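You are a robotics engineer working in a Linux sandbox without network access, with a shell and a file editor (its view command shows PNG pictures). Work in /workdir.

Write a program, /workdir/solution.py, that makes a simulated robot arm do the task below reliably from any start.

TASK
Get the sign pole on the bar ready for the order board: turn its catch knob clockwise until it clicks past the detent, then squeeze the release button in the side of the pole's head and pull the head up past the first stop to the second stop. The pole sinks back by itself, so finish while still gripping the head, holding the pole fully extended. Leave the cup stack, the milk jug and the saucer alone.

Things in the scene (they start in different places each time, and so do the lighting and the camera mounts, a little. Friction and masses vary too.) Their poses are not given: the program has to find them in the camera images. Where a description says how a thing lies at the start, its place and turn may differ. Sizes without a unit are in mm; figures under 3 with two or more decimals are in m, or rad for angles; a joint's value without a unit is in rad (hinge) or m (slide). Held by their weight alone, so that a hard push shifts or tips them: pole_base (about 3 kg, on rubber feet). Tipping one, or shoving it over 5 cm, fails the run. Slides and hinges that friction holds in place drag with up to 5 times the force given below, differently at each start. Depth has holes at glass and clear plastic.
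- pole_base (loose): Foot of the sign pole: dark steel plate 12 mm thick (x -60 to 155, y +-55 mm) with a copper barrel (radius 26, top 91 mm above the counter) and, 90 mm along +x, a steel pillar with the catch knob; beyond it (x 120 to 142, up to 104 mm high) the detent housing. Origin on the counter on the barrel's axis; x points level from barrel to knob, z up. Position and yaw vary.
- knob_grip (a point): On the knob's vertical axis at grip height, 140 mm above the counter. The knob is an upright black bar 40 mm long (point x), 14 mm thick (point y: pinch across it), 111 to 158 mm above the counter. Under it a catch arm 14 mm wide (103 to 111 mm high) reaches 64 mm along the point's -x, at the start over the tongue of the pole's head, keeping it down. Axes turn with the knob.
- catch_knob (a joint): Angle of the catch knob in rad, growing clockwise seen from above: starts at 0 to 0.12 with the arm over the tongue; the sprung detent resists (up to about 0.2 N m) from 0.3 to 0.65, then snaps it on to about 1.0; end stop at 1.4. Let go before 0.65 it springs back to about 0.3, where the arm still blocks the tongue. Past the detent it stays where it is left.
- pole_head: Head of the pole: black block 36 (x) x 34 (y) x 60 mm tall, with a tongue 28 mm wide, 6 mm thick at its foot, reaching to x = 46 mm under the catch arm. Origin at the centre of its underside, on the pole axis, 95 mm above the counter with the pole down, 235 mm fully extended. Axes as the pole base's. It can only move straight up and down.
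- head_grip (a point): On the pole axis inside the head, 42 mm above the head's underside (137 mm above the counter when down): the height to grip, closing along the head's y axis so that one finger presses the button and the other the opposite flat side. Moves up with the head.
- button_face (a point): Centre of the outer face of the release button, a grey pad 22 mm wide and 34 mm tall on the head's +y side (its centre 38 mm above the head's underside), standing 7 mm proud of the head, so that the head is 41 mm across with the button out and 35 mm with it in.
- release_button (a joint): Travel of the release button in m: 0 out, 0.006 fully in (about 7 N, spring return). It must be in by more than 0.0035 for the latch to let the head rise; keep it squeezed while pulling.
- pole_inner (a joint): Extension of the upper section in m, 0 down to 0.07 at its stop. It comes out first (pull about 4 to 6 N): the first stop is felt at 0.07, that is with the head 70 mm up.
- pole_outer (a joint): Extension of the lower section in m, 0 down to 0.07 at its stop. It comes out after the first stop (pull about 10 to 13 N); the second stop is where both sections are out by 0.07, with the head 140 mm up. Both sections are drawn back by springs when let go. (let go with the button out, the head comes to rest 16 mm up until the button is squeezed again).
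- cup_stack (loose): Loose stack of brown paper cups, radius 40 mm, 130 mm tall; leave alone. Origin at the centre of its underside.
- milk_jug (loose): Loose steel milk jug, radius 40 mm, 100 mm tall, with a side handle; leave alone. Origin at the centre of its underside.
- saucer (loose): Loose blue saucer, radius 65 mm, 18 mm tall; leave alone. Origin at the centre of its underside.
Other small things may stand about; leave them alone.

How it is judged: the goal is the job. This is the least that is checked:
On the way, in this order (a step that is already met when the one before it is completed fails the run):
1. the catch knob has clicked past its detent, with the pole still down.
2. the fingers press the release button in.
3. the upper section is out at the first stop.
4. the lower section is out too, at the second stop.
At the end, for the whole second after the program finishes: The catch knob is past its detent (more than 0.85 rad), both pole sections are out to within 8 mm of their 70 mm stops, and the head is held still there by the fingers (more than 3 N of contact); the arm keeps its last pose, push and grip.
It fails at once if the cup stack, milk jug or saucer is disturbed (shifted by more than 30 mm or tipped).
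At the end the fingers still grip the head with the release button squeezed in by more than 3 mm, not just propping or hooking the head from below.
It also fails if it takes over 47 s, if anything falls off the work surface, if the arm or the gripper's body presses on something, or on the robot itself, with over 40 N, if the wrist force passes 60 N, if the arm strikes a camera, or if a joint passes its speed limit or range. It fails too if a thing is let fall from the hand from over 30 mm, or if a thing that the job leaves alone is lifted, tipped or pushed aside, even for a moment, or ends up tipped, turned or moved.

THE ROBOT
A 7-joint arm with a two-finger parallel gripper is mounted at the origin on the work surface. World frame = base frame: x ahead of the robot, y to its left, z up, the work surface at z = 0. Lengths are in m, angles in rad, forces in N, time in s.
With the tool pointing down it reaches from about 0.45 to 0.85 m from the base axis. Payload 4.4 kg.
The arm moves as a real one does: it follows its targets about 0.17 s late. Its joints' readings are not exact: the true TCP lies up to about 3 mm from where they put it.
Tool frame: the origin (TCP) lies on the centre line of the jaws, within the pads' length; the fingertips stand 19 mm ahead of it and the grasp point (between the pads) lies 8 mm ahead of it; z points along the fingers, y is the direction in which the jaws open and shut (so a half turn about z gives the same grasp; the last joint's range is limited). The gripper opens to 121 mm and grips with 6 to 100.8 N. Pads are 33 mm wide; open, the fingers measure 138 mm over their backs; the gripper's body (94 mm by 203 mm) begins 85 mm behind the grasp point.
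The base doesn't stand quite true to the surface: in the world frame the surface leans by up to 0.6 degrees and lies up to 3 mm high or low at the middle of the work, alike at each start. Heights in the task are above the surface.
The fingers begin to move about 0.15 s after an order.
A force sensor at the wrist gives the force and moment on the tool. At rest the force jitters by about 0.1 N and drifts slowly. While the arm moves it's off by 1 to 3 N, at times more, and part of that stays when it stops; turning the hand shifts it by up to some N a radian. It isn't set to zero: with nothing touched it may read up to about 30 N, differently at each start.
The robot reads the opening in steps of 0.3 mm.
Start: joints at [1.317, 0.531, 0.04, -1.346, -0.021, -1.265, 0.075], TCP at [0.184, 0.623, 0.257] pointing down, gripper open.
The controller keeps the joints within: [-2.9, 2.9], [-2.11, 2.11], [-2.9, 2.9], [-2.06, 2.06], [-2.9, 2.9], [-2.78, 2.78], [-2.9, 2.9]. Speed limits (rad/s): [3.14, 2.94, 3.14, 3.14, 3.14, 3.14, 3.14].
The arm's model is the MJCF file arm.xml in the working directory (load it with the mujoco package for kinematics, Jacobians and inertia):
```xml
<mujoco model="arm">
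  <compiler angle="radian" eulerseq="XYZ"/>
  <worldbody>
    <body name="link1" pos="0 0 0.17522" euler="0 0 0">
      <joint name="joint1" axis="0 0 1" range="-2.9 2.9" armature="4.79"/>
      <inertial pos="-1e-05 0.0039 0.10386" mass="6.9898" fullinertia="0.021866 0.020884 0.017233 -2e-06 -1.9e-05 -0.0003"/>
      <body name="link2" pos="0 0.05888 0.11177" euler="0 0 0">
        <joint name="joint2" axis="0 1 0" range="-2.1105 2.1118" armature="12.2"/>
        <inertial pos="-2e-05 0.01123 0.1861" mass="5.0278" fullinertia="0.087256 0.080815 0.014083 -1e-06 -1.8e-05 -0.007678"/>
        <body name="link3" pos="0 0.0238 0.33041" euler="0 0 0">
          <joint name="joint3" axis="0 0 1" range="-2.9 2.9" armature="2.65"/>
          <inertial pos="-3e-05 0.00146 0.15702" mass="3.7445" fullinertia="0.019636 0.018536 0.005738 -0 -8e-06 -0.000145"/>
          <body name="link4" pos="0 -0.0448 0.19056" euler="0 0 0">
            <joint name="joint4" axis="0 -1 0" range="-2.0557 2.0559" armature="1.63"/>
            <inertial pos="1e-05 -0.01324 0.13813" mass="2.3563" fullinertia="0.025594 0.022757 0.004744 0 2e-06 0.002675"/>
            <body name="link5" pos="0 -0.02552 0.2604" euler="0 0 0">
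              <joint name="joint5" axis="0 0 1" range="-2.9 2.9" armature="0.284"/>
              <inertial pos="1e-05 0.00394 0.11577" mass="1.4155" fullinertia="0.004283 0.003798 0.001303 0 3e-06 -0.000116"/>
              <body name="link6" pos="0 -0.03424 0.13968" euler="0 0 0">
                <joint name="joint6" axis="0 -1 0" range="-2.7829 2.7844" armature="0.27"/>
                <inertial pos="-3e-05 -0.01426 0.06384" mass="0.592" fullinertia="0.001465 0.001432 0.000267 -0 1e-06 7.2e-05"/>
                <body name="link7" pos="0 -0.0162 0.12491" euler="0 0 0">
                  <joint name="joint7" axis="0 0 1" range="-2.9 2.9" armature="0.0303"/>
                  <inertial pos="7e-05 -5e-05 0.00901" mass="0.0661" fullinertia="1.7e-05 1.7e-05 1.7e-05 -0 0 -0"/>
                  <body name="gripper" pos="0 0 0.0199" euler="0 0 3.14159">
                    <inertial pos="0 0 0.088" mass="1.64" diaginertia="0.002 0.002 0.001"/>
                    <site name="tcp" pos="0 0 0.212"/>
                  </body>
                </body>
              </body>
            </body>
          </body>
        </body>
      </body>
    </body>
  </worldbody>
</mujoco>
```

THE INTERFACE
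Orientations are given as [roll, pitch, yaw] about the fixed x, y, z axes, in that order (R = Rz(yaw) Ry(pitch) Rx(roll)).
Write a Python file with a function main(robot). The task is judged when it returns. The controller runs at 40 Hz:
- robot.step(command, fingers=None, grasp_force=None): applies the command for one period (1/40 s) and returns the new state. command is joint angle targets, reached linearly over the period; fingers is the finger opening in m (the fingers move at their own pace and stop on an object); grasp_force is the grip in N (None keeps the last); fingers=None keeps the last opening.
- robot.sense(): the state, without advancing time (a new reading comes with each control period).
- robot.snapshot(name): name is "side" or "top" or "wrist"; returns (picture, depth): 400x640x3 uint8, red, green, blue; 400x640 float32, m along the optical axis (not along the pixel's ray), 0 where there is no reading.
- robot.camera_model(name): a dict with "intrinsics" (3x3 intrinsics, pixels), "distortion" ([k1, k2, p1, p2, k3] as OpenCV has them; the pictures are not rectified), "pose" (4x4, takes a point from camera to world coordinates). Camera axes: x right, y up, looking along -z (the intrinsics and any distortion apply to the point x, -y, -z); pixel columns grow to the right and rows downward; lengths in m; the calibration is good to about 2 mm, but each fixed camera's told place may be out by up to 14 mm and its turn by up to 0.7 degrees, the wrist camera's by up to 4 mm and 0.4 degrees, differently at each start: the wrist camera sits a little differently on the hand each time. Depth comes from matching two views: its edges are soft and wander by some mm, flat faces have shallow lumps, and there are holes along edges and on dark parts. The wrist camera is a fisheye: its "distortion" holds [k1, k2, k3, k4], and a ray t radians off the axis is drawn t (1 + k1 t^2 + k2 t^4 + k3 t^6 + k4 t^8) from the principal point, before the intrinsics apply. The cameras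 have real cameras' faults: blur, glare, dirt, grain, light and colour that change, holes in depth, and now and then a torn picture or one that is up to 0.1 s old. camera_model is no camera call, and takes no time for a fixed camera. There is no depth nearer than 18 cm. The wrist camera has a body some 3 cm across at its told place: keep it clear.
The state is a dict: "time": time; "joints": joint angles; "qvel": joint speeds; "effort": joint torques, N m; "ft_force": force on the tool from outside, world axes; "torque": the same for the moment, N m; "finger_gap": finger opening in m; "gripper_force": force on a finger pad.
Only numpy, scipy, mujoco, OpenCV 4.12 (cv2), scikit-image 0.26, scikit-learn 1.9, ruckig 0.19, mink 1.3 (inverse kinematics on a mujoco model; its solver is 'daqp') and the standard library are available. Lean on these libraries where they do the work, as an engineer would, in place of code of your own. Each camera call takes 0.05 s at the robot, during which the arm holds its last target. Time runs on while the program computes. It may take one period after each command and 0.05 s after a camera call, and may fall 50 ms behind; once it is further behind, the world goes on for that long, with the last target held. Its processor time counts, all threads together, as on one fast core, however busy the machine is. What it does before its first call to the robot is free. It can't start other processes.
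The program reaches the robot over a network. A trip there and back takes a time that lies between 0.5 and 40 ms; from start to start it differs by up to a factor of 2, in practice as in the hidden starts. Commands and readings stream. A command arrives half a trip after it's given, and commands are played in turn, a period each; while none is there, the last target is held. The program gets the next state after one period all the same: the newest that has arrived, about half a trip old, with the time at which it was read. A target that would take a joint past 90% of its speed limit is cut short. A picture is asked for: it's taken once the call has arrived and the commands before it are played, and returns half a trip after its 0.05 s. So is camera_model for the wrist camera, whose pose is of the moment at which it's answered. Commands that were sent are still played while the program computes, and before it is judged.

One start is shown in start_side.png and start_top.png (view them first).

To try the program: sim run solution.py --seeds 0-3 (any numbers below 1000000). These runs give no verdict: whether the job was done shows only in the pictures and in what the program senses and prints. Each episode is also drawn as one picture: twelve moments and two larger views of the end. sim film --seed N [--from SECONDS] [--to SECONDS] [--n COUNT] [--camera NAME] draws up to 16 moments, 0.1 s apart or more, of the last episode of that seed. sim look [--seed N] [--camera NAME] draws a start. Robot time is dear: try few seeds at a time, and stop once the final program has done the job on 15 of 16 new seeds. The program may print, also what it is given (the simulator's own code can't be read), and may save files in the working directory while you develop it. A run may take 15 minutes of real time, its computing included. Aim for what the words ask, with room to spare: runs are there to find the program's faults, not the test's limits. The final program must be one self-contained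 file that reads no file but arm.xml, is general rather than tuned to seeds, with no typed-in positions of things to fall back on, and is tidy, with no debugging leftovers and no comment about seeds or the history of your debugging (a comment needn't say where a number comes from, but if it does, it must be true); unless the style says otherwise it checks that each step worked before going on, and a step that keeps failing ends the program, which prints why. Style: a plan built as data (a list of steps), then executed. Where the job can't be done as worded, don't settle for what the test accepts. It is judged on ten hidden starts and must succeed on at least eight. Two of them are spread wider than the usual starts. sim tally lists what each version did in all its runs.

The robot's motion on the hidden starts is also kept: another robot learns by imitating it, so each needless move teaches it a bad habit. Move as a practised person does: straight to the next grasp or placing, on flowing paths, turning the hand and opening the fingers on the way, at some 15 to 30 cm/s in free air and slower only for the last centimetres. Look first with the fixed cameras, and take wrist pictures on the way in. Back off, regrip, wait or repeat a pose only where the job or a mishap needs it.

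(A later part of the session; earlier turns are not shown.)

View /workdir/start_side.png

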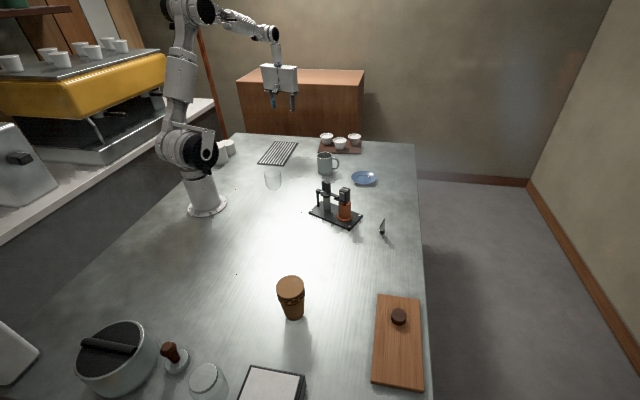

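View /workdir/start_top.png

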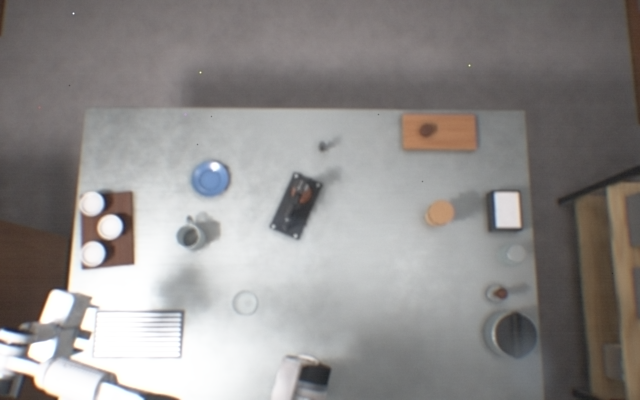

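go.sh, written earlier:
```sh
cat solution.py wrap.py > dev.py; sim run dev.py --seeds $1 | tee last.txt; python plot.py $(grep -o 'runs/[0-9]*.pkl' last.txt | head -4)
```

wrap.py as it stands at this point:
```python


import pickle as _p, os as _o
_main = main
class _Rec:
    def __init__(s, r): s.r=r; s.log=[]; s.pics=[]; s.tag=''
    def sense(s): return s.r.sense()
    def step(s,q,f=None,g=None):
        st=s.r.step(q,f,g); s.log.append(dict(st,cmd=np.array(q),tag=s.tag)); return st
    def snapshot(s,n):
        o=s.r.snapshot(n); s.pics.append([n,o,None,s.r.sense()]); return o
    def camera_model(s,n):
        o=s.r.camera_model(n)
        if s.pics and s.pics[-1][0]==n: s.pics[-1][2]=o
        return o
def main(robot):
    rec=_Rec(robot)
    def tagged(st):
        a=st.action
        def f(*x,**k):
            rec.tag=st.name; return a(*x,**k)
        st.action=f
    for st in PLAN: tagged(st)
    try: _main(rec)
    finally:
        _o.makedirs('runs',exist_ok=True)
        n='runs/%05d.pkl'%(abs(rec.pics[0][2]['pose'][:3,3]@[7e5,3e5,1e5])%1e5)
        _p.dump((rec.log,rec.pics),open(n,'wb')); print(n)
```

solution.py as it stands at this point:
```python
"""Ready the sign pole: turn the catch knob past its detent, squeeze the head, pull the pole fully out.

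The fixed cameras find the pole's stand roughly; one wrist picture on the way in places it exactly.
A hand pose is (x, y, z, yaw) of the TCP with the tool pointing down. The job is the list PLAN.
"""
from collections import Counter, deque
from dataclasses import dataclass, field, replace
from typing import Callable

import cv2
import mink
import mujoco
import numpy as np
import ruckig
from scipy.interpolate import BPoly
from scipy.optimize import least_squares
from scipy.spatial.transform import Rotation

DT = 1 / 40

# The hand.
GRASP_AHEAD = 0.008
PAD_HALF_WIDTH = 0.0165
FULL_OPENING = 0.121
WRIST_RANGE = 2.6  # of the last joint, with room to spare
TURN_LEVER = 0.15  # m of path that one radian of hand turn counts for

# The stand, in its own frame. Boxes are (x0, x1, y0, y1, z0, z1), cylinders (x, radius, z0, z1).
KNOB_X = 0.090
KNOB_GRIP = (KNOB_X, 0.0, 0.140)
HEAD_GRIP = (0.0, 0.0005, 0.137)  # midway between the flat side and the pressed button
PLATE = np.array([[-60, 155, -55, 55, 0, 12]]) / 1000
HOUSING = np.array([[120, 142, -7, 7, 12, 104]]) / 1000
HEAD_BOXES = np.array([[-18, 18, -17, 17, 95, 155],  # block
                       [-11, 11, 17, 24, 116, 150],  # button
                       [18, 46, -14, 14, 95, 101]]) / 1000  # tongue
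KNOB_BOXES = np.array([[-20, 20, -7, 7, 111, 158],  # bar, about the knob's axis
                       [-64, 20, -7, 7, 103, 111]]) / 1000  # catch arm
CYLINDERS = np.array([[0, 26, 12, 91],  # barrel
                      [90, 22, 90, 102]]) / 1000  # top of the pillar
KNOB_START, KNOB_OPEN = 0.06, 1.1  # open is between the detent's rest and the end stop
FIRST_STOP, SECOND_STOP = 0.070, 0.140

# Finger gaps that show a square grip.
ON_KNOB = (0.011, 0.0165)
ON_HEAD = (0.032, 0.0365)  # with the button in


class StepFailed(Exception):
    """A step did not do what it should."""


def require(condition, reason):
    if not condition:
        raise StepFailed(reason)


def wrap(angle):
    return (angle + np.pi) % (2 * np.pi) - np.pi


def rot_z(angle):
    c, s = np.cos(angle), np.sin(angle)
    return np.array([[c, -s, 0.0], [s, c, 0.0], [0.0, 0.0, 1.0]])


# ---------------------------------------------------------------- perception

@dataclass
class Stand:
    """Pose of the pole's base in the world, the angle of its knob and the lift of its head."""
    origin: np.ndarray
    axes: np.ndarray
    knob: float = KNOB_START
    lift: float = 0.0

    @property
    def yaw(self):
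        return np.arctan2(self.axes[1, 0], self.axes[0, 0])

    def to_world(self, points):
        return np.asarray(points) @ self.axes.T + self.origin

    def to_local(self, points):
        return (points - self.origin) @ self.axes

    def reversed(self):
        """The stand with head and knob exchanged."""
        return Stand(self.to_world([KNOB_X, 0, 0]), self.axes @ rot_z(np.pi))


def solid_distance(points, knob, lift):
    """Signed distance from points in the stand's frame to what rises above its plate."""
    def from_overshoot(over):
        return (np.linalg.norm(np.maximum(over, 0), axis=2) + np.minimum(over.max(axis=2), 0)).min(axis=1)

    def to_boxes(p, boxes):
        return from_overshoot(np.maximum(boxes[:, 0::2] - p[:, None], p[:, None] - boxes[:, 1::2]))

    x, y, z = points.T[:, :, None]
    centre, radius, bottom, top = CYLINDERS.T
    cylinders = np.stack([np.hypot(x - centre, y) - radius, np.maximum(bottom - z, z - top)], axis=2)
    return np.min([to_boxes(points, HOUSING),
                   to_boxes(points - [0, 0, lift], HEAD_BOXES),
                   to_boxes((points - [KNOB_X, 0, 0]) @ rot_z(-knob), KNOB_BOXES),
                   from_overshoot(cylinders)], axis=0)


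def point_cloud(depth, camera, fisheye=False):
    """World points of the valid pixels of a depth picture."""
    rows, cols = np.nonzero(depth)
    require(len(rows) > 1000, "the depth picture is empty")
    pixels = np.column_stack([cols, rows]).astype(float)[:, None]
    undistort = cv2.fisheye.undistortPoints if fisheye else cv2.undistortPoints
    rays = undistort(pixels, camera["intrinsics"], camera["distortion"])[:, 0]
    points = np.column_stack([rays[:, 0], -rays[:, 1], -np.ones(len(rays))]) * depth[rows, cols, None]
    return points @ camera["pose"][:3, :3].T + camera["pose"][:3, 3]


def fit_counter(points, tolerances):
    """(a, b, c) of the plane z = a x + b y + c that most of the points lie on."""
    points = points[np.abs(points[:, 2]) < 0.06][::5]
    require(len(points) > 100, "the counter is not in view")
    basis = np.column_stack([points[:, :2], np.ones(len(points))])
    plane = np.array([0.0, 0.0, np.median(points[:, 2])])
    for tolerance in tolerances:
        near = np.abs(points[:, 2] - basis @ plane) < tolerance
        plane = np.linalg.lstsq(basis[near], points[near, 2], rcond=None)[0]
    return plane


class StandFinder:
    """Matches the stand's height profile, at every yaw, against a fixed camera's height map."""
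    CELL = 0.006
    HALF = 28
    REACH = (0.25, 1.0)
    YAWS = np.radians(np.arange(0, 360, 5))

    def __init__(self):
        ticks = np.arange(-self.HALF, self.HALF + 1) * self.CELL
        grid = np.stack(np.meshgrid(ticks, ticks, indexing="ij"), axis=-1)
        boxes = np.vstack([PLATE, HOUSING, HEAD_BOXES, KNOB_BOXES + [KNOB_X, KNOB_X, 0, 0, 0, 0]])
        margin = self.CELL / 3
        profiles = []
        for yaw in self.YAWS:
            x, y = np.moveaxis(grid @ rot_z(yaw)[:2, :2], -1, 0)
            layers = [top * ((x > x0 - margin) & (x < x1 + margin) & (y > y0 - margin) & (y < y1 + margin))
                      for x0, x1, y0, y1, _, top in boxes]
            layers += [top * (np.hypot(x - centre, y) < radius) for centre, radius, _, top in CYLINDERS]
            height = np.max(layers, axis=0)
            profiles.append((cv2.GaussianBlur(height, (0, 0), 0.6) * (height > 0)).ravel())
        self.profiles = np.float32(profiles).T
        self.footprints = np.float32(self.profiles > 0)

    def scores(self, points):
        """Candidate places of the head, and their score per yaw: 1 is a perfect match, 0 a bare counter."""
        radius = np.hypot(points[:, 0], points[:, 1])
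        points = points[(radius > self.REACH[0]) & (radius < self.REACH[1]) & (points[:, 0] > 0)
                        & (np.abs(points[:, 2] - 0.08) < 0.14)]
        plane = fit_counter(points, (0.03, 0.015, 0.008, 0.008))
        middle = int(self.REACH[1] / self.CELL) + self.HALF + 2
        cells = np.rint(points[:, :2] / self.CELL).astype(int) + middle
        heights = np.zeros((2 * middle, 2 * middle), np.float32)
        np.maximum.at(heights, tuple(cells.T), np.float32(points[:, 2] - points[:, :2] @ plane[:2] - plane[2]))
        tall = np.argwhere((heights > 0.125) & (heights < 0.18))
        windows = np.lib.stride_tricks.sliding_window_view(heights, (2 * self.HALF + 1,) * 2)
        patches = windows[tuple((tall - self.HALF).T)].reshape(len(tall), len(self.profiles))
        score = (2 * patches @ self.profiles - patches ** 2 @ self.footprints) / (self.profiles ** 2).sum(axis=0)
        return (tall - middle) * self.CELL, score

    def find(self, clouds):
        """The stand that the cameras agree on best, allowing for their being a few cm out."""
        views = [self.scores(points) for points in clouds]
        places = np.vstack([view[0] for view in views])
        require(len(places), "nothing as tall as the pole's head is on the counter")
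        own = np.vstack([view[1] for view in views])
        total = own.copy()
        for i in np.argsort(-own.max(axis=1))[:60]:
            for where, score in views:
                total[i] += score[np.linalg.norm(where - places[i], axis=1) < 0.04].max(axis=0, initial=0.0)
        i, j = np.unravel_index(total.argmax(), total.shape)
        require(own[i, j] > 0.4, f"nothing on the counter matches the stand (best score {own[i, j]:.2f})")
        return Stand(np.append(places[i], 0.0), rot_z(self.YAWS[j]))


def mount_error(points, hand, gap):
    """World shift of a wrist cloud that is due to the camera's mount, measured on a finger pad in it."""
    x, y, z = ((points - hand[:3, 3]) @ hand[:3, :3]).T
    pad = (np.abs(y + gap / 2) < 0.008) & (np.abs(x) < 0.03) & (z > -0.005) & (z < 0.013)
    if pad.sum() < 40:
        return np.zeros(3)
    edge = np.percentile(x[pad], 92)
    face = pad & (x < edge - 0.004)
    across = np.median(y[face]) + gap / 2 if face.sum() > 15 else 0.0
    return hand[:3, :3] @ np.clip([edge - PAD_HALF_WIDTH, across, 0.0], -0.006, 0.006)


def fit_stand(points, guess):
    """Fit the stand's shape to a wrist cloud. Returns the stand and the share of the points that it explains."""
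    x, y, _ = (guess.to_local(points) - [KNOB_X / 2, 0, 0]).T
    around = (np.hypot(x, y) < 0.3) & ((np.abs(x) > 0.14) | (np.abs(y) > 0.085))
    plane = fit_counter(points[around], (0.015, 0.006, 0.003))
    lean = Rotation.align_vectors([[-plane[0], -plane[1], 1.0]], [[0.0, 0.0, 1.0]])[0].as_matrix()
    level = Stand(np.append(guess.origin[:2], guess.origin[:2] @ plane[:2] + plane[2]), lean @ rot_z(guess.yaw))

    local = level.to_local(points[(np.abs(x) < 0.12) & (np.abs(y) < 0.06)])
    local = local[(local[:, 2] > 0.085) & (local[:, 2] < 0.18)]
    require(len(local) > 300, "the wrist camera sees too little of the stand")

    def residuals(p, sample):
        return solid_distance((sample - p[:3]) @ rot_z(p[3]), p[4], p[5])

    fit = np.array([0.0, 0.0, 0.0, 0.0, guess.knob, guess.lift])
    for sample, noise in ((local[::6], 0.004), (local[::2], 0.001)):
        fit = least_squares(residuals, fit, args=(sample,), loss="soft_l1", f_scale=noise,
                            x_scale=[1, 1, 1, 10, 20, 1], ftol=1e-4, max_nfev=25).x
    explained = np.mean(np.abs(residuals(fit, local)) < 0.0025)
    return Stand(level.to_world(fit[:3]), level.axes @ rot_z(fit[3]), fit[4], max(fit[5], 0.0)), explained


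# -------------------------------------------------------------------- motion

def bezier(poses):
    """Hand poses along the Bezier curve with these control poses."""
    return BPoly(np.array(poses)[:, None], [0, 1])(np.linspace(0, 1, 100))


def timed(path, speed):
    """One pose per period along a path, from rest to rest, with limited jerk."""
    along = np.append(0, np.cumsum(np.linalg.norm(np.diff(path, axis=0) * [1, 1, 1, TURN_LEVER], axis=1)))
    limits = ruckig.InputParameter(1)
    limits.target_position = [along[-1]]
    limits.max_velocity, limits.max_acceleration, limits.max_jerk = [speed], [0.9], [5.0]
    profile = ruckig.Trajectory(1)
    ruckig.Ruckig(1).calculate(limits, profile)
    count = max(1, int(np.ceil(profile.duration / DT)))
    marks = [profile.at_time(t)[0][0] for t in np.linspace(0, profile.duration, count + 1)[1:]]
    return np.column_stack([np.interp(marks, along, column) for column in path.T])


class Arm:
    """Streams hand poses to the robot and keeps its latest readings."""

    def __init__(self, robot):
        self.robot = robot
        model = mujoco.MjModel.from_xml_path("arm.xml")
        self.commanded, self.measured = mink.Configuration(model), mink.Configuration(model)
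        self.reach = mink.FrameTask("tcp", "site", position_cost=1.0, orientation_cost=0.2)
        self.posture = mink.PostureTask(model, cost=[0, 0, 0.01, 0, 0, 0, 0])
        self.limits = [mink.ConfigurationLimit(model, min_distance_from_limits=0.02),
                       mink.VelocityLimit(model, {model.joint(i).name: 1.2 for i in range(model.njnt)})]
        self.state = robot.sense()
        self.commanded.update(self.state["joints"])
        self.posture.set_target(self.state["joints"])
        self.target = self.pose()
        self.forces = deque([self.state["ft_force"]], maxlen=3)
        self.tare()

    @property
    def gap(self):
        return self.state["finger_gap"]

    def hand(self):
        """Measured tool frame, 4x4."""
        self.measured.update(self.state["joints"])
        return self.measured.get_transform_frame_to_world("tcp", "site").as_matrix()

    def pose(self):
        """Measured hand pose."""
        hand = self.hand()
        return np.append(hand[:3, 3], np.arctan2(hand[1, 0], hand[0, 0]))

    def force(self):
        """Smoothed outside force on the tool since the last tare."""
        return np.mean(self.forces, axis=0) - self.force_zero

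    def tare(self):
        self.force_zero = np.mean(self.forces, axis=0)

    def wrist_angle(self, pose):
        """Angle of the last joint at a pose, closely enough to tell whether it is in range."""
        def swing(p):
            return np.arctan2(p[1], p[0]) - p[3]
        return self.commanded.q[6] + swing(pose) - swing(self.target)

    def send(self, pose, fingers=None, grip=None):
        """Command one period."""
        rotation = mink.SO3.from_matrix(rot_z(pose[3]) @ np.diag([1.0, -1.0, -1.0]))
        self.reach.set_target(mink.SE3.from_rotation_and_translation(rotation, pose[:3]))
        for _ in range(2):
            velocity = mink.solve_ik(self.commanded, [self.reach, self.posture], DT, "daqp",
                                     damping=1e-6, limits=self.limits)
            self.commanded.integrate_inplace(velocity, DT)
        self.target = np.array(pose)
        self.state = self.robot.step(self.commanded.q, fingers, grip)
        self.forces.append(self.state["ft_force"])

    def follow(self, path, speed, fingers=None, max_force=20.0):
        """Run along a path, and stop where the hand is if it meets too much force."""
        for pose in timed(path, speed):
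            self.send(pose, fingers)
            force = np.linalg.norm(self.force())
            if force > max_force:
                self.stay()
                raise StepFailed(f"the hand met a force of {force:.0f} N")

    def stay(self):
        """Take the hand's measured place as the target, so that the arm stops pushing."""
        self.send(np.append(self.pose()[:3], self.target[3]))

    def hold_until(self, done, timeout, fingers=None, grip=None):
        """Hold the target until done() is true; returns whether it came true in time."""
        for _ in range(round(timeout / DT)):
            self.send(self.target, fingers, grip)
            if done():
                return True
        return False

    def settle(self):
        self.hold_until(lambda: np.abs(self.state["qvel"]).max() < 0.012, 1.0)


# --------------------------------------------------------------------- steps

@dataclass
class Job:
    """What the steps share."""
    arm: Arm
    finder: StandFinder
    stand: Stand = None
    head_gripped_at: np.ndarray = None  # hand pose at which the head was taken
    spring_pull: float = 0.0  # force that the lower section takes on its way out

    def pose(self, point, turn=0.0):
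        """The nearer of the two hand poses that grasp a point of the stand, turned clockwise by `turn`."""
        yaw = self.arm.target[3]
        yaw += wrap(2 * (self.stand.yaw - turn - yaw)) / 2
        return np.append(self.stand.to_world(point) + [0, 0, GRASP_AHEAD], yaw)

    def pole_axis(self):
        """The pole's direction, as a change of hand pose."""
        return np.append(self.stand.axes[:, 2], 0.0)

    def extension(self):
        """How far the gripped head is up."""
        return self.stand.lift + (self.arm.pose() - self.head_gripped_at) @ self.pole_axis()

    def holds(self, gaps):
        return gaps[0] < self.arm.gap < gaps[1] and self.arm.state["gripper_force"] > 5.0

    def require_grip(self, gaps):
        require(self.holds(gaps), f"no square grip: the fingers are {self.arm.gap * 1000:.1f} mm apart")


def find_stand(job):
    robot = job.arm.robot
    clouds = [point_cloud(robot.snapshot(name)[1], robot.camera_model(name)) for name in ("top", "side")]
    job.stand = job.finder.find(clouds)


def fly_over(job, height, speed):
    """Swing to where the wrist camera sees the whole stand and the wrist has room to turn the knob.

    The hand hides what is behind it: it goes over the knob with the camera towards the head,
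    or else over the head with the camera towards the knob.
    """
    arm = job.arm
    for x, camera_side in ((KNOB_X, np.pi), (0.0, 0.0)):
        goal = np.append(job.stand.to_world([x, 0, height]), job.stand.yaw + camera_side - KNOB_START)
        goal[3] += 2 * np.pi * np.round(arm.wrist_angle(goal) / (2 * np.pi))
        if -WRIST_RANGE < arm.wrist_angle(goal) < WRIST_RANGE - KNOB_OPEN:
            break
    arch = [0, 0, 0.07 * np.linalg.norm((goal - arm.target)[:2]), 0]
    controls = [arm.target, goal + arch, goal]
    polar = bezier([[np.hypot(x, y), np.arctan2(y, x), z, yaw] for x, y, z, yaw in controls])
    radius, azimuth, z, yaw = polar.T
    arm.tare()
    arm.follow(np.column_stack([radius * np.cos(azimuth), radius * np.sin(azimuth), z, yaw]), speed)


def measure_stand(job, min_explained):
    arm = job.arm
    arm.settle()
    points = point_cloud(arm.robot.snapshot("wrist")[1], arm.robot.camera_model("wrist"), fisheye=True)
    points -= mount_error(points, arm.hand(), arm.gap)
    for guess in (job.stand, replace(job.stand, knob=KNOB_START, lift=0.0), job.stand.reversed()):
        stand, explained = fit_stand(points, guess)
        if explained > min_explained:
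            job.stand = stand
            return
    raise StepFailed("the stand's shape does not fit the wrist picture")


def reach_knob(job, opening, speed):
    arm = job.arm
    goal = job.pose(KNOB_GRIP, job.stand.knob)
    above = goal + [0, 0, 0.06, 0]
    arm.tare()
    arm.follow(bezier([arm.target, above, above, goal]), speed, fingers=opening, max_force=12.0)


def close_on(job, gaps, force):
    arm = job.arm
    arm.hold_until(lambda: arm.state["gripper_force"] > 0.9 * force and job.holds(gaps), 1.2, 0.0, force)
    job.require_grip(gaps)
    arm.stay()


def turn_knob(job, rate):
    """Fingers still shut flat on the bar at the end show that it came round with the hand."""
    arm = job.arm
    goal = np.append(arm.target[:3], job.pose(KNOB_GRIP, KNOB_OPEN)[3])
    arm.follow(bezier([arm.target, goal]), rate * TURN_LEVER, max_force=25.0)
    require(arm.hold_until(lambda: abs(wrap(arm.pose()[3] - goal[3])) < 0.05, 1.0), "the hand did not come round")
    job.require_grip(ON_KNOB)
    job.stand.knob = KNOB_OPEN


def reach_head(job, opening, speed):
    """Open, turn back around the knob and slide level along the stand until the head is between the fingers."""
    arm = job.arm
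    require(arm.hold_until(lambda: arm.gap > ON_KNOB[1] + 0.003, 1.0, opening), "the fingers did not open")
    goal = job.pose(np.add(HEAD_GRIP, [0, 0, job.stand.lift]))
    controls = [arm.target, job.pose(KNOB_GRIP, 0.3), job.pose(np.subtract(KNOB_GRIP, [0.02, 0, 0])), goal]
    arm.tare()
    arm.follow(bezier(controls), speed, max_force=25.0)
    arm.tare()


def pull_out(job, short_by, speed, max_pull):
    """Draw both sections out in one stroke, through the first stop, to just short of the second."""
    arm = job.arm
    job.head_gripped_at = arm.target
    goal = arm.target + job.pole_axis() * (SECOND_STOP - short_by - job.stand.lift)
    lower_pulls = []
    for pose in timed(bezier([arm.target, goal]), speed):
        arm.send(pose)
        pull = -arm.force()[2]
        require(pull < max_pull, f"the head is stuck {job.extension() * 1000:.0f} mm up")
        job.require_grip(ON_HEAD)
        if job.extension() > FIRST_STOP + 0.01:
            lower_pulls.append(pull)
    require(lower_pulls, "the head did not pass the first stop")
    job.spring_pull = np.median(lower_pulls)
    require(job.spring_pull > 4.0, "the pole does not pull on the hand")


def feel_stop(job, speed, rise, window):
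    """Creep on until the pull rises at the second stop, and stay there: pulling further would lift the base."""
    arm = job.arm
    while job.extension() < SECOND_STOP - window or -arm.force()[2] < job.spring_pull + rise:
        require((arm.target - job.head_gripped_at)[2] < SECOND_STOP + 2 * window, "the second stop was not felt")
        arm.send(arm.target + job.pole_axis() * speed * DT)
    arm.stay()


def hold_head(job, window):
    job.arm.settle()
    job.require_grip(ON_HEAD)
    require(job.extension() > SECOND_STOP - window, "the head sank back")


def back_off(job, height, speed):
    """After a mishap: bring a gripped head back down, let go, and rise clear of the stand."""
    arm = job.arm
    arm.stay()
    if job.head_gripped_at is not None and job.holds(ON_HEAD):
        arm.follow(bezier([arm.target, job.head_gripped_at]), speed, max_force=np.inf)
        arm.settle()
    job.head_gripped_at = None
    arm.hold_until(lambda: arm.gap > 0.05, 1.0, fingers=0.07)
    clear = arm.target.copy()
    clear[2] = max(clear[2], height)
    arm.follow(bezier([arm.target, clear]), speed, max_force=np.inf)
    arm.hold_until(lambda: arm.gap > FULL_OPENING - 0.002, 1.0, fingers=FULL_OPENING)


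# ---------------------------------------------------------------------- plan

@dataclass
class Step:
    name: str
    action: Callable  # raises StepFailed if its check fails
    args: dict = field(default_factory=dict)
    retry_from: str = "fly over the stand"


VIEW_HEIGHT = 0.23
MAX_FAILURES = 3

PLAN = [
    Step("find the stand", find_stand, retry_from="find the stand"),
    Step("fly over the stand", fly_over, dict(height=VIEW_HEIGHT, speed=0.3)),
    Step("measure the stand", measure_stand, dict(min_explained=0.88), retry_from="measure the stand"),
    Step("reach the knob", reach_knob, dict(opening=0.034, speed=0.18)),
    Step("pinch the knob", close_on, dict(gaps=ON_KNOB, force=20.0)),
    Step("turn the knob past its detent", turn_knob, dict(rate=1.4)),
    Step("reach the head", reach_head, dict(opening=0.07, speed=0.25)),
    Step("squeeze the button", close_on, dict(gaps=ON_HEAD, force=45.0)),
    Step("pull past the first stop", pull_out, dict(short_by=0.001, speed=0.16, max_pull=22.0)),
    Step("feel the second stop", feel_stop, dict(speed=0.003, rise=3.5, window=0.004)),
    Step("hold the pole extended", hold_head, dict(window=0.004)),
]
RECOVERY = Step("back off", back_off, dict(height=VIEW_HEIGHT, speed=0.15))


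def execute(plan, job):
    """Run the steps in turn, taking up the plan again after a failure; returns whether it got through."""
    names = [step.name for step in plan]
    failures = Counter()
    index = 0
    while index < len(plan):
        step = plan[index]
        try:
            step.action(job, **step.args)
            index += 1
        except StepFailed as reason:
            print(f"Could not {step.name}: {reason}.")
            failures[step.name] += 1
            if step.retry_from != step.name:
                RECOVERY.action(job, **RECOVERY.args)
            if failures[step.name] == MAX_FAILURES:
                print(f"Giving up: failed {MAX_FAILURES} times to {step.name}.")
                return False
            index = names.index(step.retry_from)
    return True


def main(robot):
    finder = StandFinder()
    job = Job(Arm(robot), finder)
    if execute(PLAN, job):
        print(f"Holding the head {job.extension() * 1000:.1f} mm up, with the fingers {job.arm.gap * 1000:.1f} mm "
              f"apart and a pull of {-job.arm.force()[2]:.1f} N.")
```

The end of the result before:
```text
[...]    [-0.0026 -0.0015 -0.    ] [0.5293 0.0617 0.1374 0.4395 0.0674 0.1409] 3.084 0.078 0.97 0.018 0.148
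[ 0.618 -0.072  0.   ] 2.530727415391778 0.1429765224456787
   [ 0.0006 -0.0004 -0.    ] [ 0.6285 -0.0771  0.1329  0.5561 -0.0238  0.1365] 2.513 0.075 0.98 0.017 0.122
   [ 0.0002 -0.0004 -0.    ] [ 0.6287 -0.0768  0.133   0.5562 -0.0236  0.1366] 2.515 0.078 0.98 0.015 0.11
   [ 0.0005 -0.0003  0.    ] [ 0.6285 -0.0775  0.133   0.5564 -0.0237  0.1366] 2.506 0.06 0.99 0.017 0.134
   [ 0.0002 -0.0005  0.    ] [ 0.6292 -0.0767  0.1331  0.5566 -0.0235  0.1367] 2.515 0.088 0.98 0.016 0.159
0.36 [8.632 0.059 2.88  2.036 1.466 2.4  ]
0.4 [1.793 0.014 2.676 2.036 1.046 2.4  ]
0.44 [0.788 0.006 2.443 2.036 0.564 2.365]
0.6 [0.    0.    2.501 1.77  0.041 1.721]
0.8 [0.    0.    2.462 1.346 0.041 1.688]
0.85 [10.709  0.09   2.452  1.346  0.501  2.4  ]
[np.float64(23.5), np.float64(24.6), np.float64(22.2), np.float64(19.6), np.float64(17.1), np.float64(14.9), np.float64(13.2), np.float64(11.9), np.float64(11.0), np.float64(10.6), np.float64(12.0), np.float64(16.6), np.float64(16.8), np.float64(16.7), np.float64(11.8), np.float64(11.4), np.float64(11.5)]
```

```bash
cd /workdir; cat > off2.py <<'E'
import solution as S,pickle,glob,time,numpy as np
np.set_printoptions(precision=4,suppress=True);rng=np.random.default_rng(0)
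F=S.StandFinder()
for f in sorted(glob.glob('d2/*.pkl')):
    d=pickle.load(open(f,'rb'));g=F.find([S.point_cloud(d[n][1],d[n+'_m']) for n in('top','side')])
    (im,dep),m,T=d['w'][2];P=S.point_cloud(dep,m,True);s,x=S.fit_stand(P,g);print('reversed',S.fit_stand(P,s.reversed())[1])
    o=[]
    for k in range(24):
        a=k/24*6.28;g=S.Stand(s.origin+.035*S.rot_z(a)[:,0],s.axes@S.rot_z(rng.uniform(-.2,.2)));s2,x=S.fit_stand(P,g)
        o.append((round(float(np.abs(s2.to_world([S.HEAD_GRIP,S.KNOB_GRIP])-s.to_world([S.HEAD_GRIP,S.KNOB_GRIP])).max()*1e3),1),round(float(x),2),round(float(s2.knob),2)))
    print(o)
E
OMP_NUM_THREADS=1 python off2.py; bash go.sh 0-3
```

View /workdir/a.png

```text
reversed 0.5737612612612613
[(0.0, 0.97, 0.01), (0.1, 0.97, 0.01), (0.1, 0.98, 0.02), (0.4, 0.98, 0.03), (0.1, 0.97, 0.01), (0.2, 0.97, 0.01), (0.1, 0.97, 0.01), (0.1, 0.97, 0.01), (0.1, 0.97, 0.01), (0.0, 0.98, 0.01), (0.0, 0.98, 0.01), (0.0, 0.97, 0.01), (0.2, 0.97, 0.01), (0.2, 0.97, 0.01), (0.2, 0.97, 0.01), (0.2, 0.97, 0.01), (0.2, 0.97, 0.01), (0.2, 0.97, 0.01), (0.2, 0.97, 0.01), (0.2, 0.97, 0.01), (0.0, 0.98, 0.01), (0.0, 0.98, 0.01), (0.2, 0.97, 0.01), (0.0, 0.97, 0.01)]
reversed 0.6260121457489879
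[(0.1, 0.97, 0.08), (0.1, 0.97, 0.08), (0.0, 0.97, 0.08), (0.1, 0.97, 0.08), (0.1, 0.97, 0.08), (0.4, 0.97, 0.08), (0.5, 0.97, 0.09), (0.4, 0.97, 0.09), (0.4, 0.97, 0.09), (0.1, 0.97, 0.08), (0.0, 0.97, 0.08), (0.1, 0.97, 0.08), (1.0, 0.97, 0.07), (0.9, 0.97, 0.07), (0.9, 0.97, 0.07), (1.0, 0.97, 0.07), (0.9, 0.97, 0.07), (0.9, 0.97, 0.07), (0.9, 0.97, 0.07), (0.9, 0.97, 0.07), (0.3, 0.97, 0.08), (0.3, 0.97, 0.08), (0.0, 0.97, 0.08), (0.5, 0.98, 0.08)]
reversed 0.5545893719806764
[(0.2, 0.99, 0.06), (0.1, 0.99, 0.06), (0.1, 0.99, 0.06), (0.2, 0.99, 0.06), (0.1, 0.99, 0.06), (0.1, 0.99, 0.06), (0.1, 0.99, 0.06), (0.1, 0.99, 0.06), (0.1, 0.99, 0.06), (0.0, 0.99, 0.06), (0.1, 0.99, 0.06), (0.0, 0.99, 0.06), (0.0, 0.99, 0.06), (0.0, 0.99, 0.06), (0.0, 0.99, 0.06), (0.1, 0.99, 0.06), (0.0, 0.99, 0.06), (0.1, 0.99, 0.06), (0.0, 0.99, 0.06), (0.1, 0.99, 0.06), (0.0, 0.99, 0.06), (0.0, 0.99, 0.06), (0.0, 0.99, 0.06), (0.1, 0.99, 0.06)]
seed 0: ran (11.67 s, 0.12 s of it while the program computed)
  peaks (forces smoothed over 0.04 s; joint_speed as a share of its limit): {'wrist_N': 17.49, 'joint_speed': 0.51}
  printed:
    Holding the head 140.3 mm up, with the fingers 34.0 mm apart and a pull of 15.7 N.
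    runs/66326.pkl
seed 1: ran (10.62 s, 0.11 s of it while the program computed)
  peaks (forces smoothed over 0.04 s; joint_speed as a share of its limit): {'wrist_N': 18.26, 'joint_speed': 0.49}
  printed:
    Holding the head 140.4 mm up, with the fingers 34.0 mm apart and a pull of 16.8 N.
    runs/52729.pkl
seed 2: ran (11.18 s, 0.13 s of it while the program computed)
  peaks (forces smoothed over 0.04 s; joint_speed as a share of its limit): {'wrist_N': 18.84, 'joint_speed': 0.52}
  printed:
    Holding the head 140.3 mm up, with the fingers 33.7 mm apart and a pull of 16.3 N.
    runs/71022.pkl
seed 3: ran (12.07 s, 0.12 s of it while the program computed)
  peaks (forces smoothed over 0.04 s; joint_speed as a share of its limit): {'wrist_N': 18.23, 'joint_speed': 0.51}
  printed:
    Holding the head 140.3 mm up, with the fingers 33.7 mm apart and a pull of 16.0 N.
    runs/74516.pkl
seed 0 drawn, picture: /workdir/pics/film_13_0.png
seed 1 drawn, picture: /workdir/pics/film_13_1.png
seed 2 drawn, picture: /workdir/pics/film_13_2.png
seed 3 drawn, picture: /workdir/pics/film_13_3.png
4 run
```

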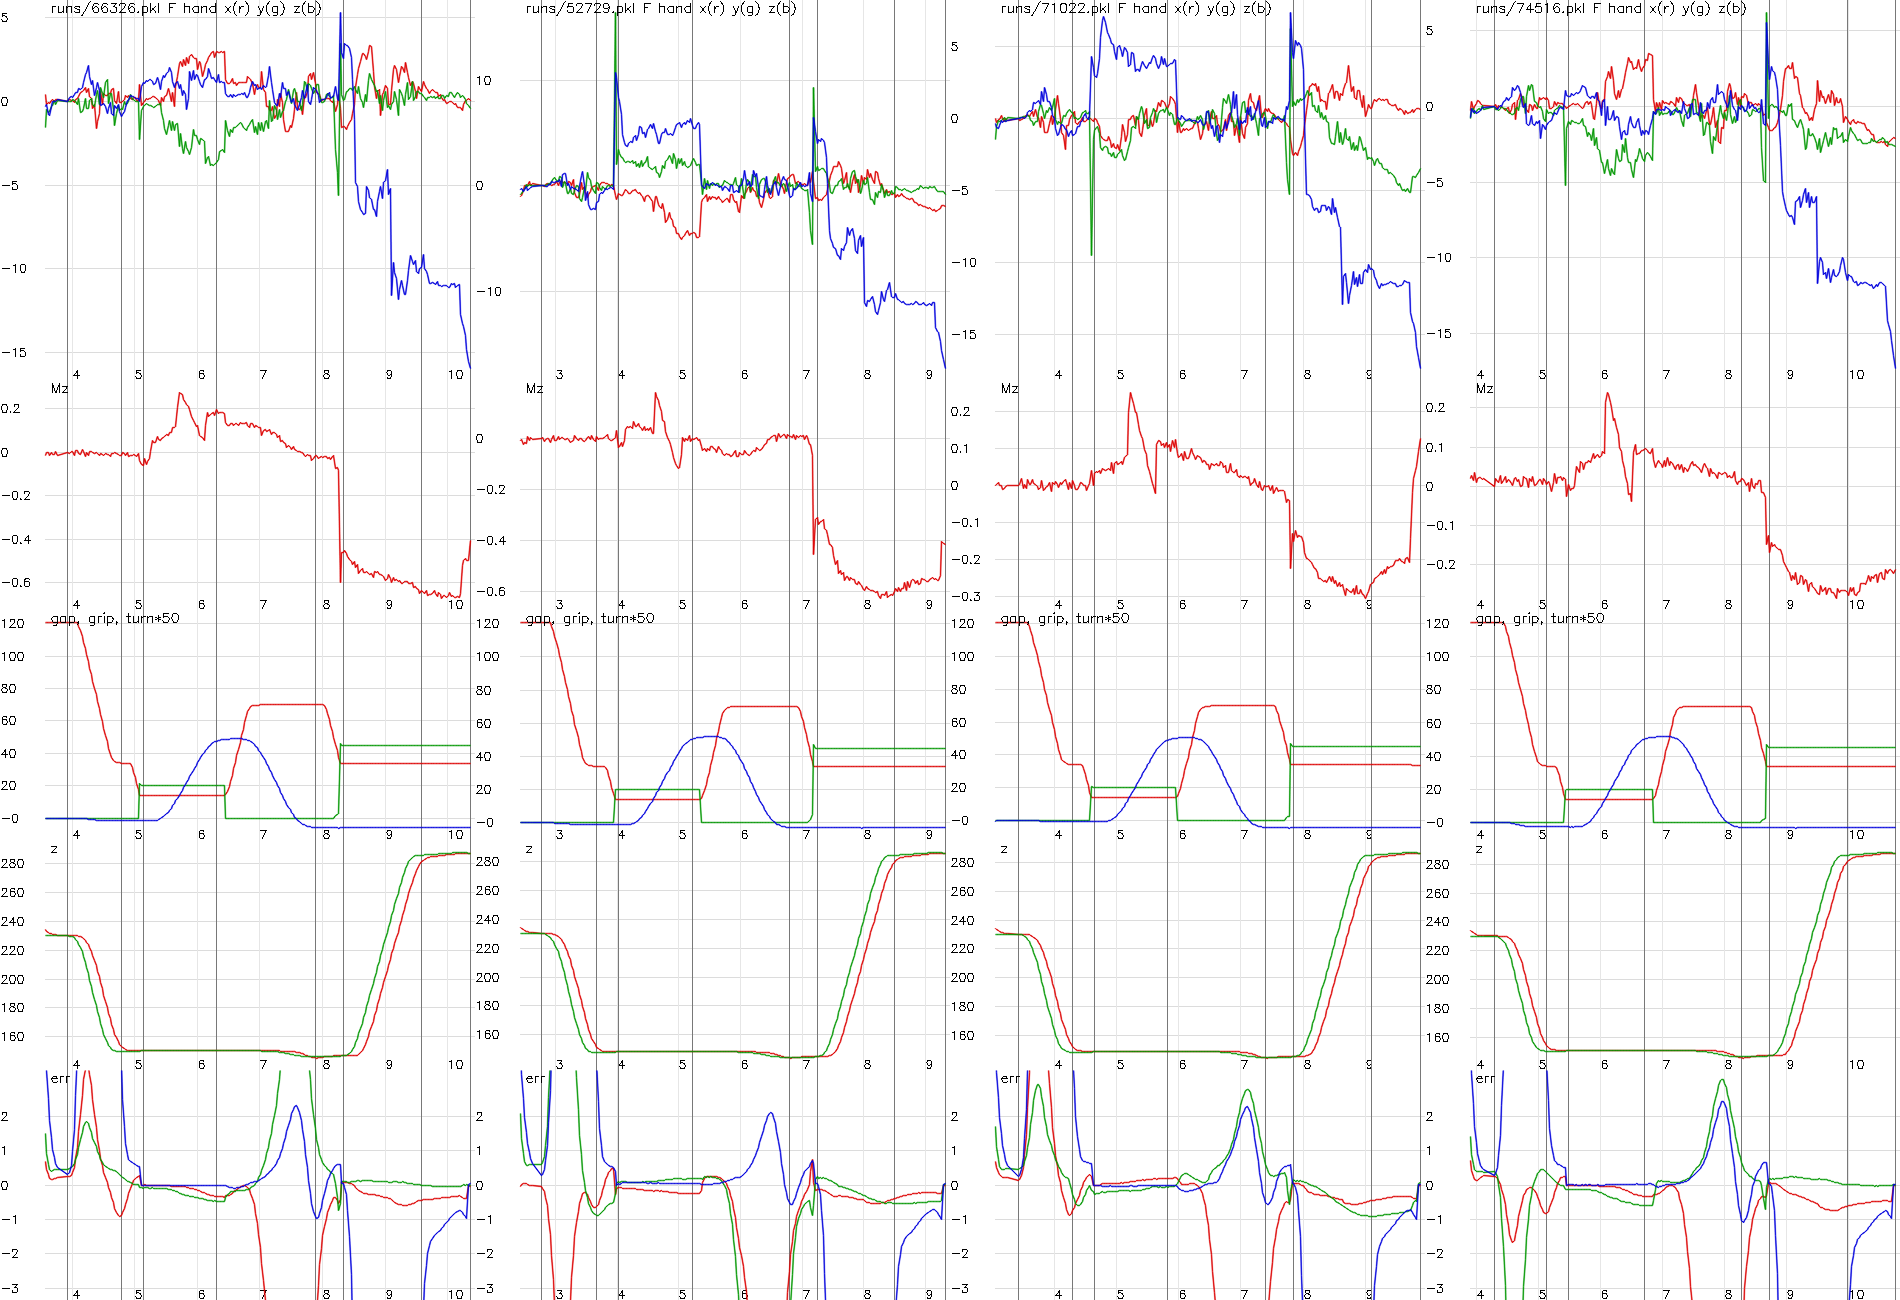

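```bash
cd /workdir; python - <<'E'
s=open('solution.py').read()
def rep(a,b):
    global s
    assert s.count(a)==1,a
    s=s.replace(a,b)
rep('''def hold_head(job, window):
    job.arm.settle()
    job.require_grip(ON_HEAD)
    require(job.extension() > SECOND_STOP - window, "the head sank back")
''','''def hold_head(job, duration, window):
    arm = job.arm
    for _ in range(round(duration / DT)):
        arm.send(arm.target)
        job.require_grip(ON_HEAD)
    require(job.extension() > SECOND_STOP - window and -arm.force()[2] > job.spring_pull / 2, "the head sank back")
''')
rep('hold_head, dict(window=0.004)','hold_head, dict(duration=0.25, window=0.004)')
rep('min_explained=0.88','min_explained=0.8')
open('solution.py','w').write(s)
w=open('wrap.py').read()
w=w.replace("    try: _main(rec)\n","    try:\n        _main(rec); rec.tag='after'\n        for _ in range(44): rec.step(rec.log[-1]['cmd'])\n")
open('wrap.py','w').write(w)
E
cat > faultA.py <<'E'

_once=[1]
_t=PLAN[5].action
def _skip(job,rate):
    if _once: _once.pop(); return
    _t(job,rate)
PLAN[5].action=_skip
E
cat > faultB.py <<'E'

WRIST_RANGE=0.5
_once=[1]
_r=PLAN[3].action
def _miss(job,**k):
    if _once: _once.pop(); job.stand.origin=job.stand.to_world([0,0,.04])
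    _r(job,**k)
PLAN[3].action=_miss
_m=PLAN[2].action
def _meas(job,**k):
    _m(job,**k); print(job.stand.origin,job.stand.yaw,job.stand.knob,job.stand.lift)
PLAN[2].action=_meas
E
sed -n '/^_m=/,$p' faultB.py >> faultA.py
cat solution.py faultA.py wrap.py > devA.py; cat solution.py faultB.py wrap.py > devB.py
(sim run devA.py --seeds 6; sim run devB.py --seeds 7) | tee last.txt; python plot.py $(grep -o 'runs/[0-9]*.pkl' last.txt)
```

View /workdir/a.png

```text
seed 6: ran (19.55 s, 0.17 s of it while the program computed)
  peaks (forces smoothed over 0.04 s; joint_speed as a share of its limit): {'wrist_N': 31.47, 'joint_speed': 0.52}
  printed:
    [ 0.60942159 -0.03802072  0.00278939] 2.721304037442248 0.11170031388015939 1.5170503294077193e-05
    Could not pull past the first stop: the head is stuck 6 mm up.
    [ 0.61270118 -0.03923906  0.00281371] 2.726934125334359 0.10252479985951293 0.0
    Holding the head 140.3 mm up, with the fingers 34.0 mm apart and a pull of 17.9 N.
    runs/74501.pkl
seed 6 drawn, picture: /workdir/pics/film_14_6.png
1 run
seed 7: ran (18.22 s, 0.23 s of it while the program computed)
  peaks (forces smoothed over 0.04 s; joint_speed as a share of its limit): {'wrist_N': 17.02, 'joint_speed': 0.54}
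  printed:
    [0.4744001  0.15139111 0.00154378] 2.5728088904023703 0.02573593427670786 3.207102662655046e-05
    Could not pinch the knob: no square grip: the fingers are 0.6 mm apart.
    [0.4738527  0.15053227 0.00177774] 2.5632069818117675 0.033854617490957445 0.00020829127012463136
    Holding the head 140.4 mm up, with the fingers 33.7 mm apart and a pull of 15.6 N.
    runs/43567.pkl
seed 7 drawn, picture: /workdir/pics/film_15_7.png
1 run
```

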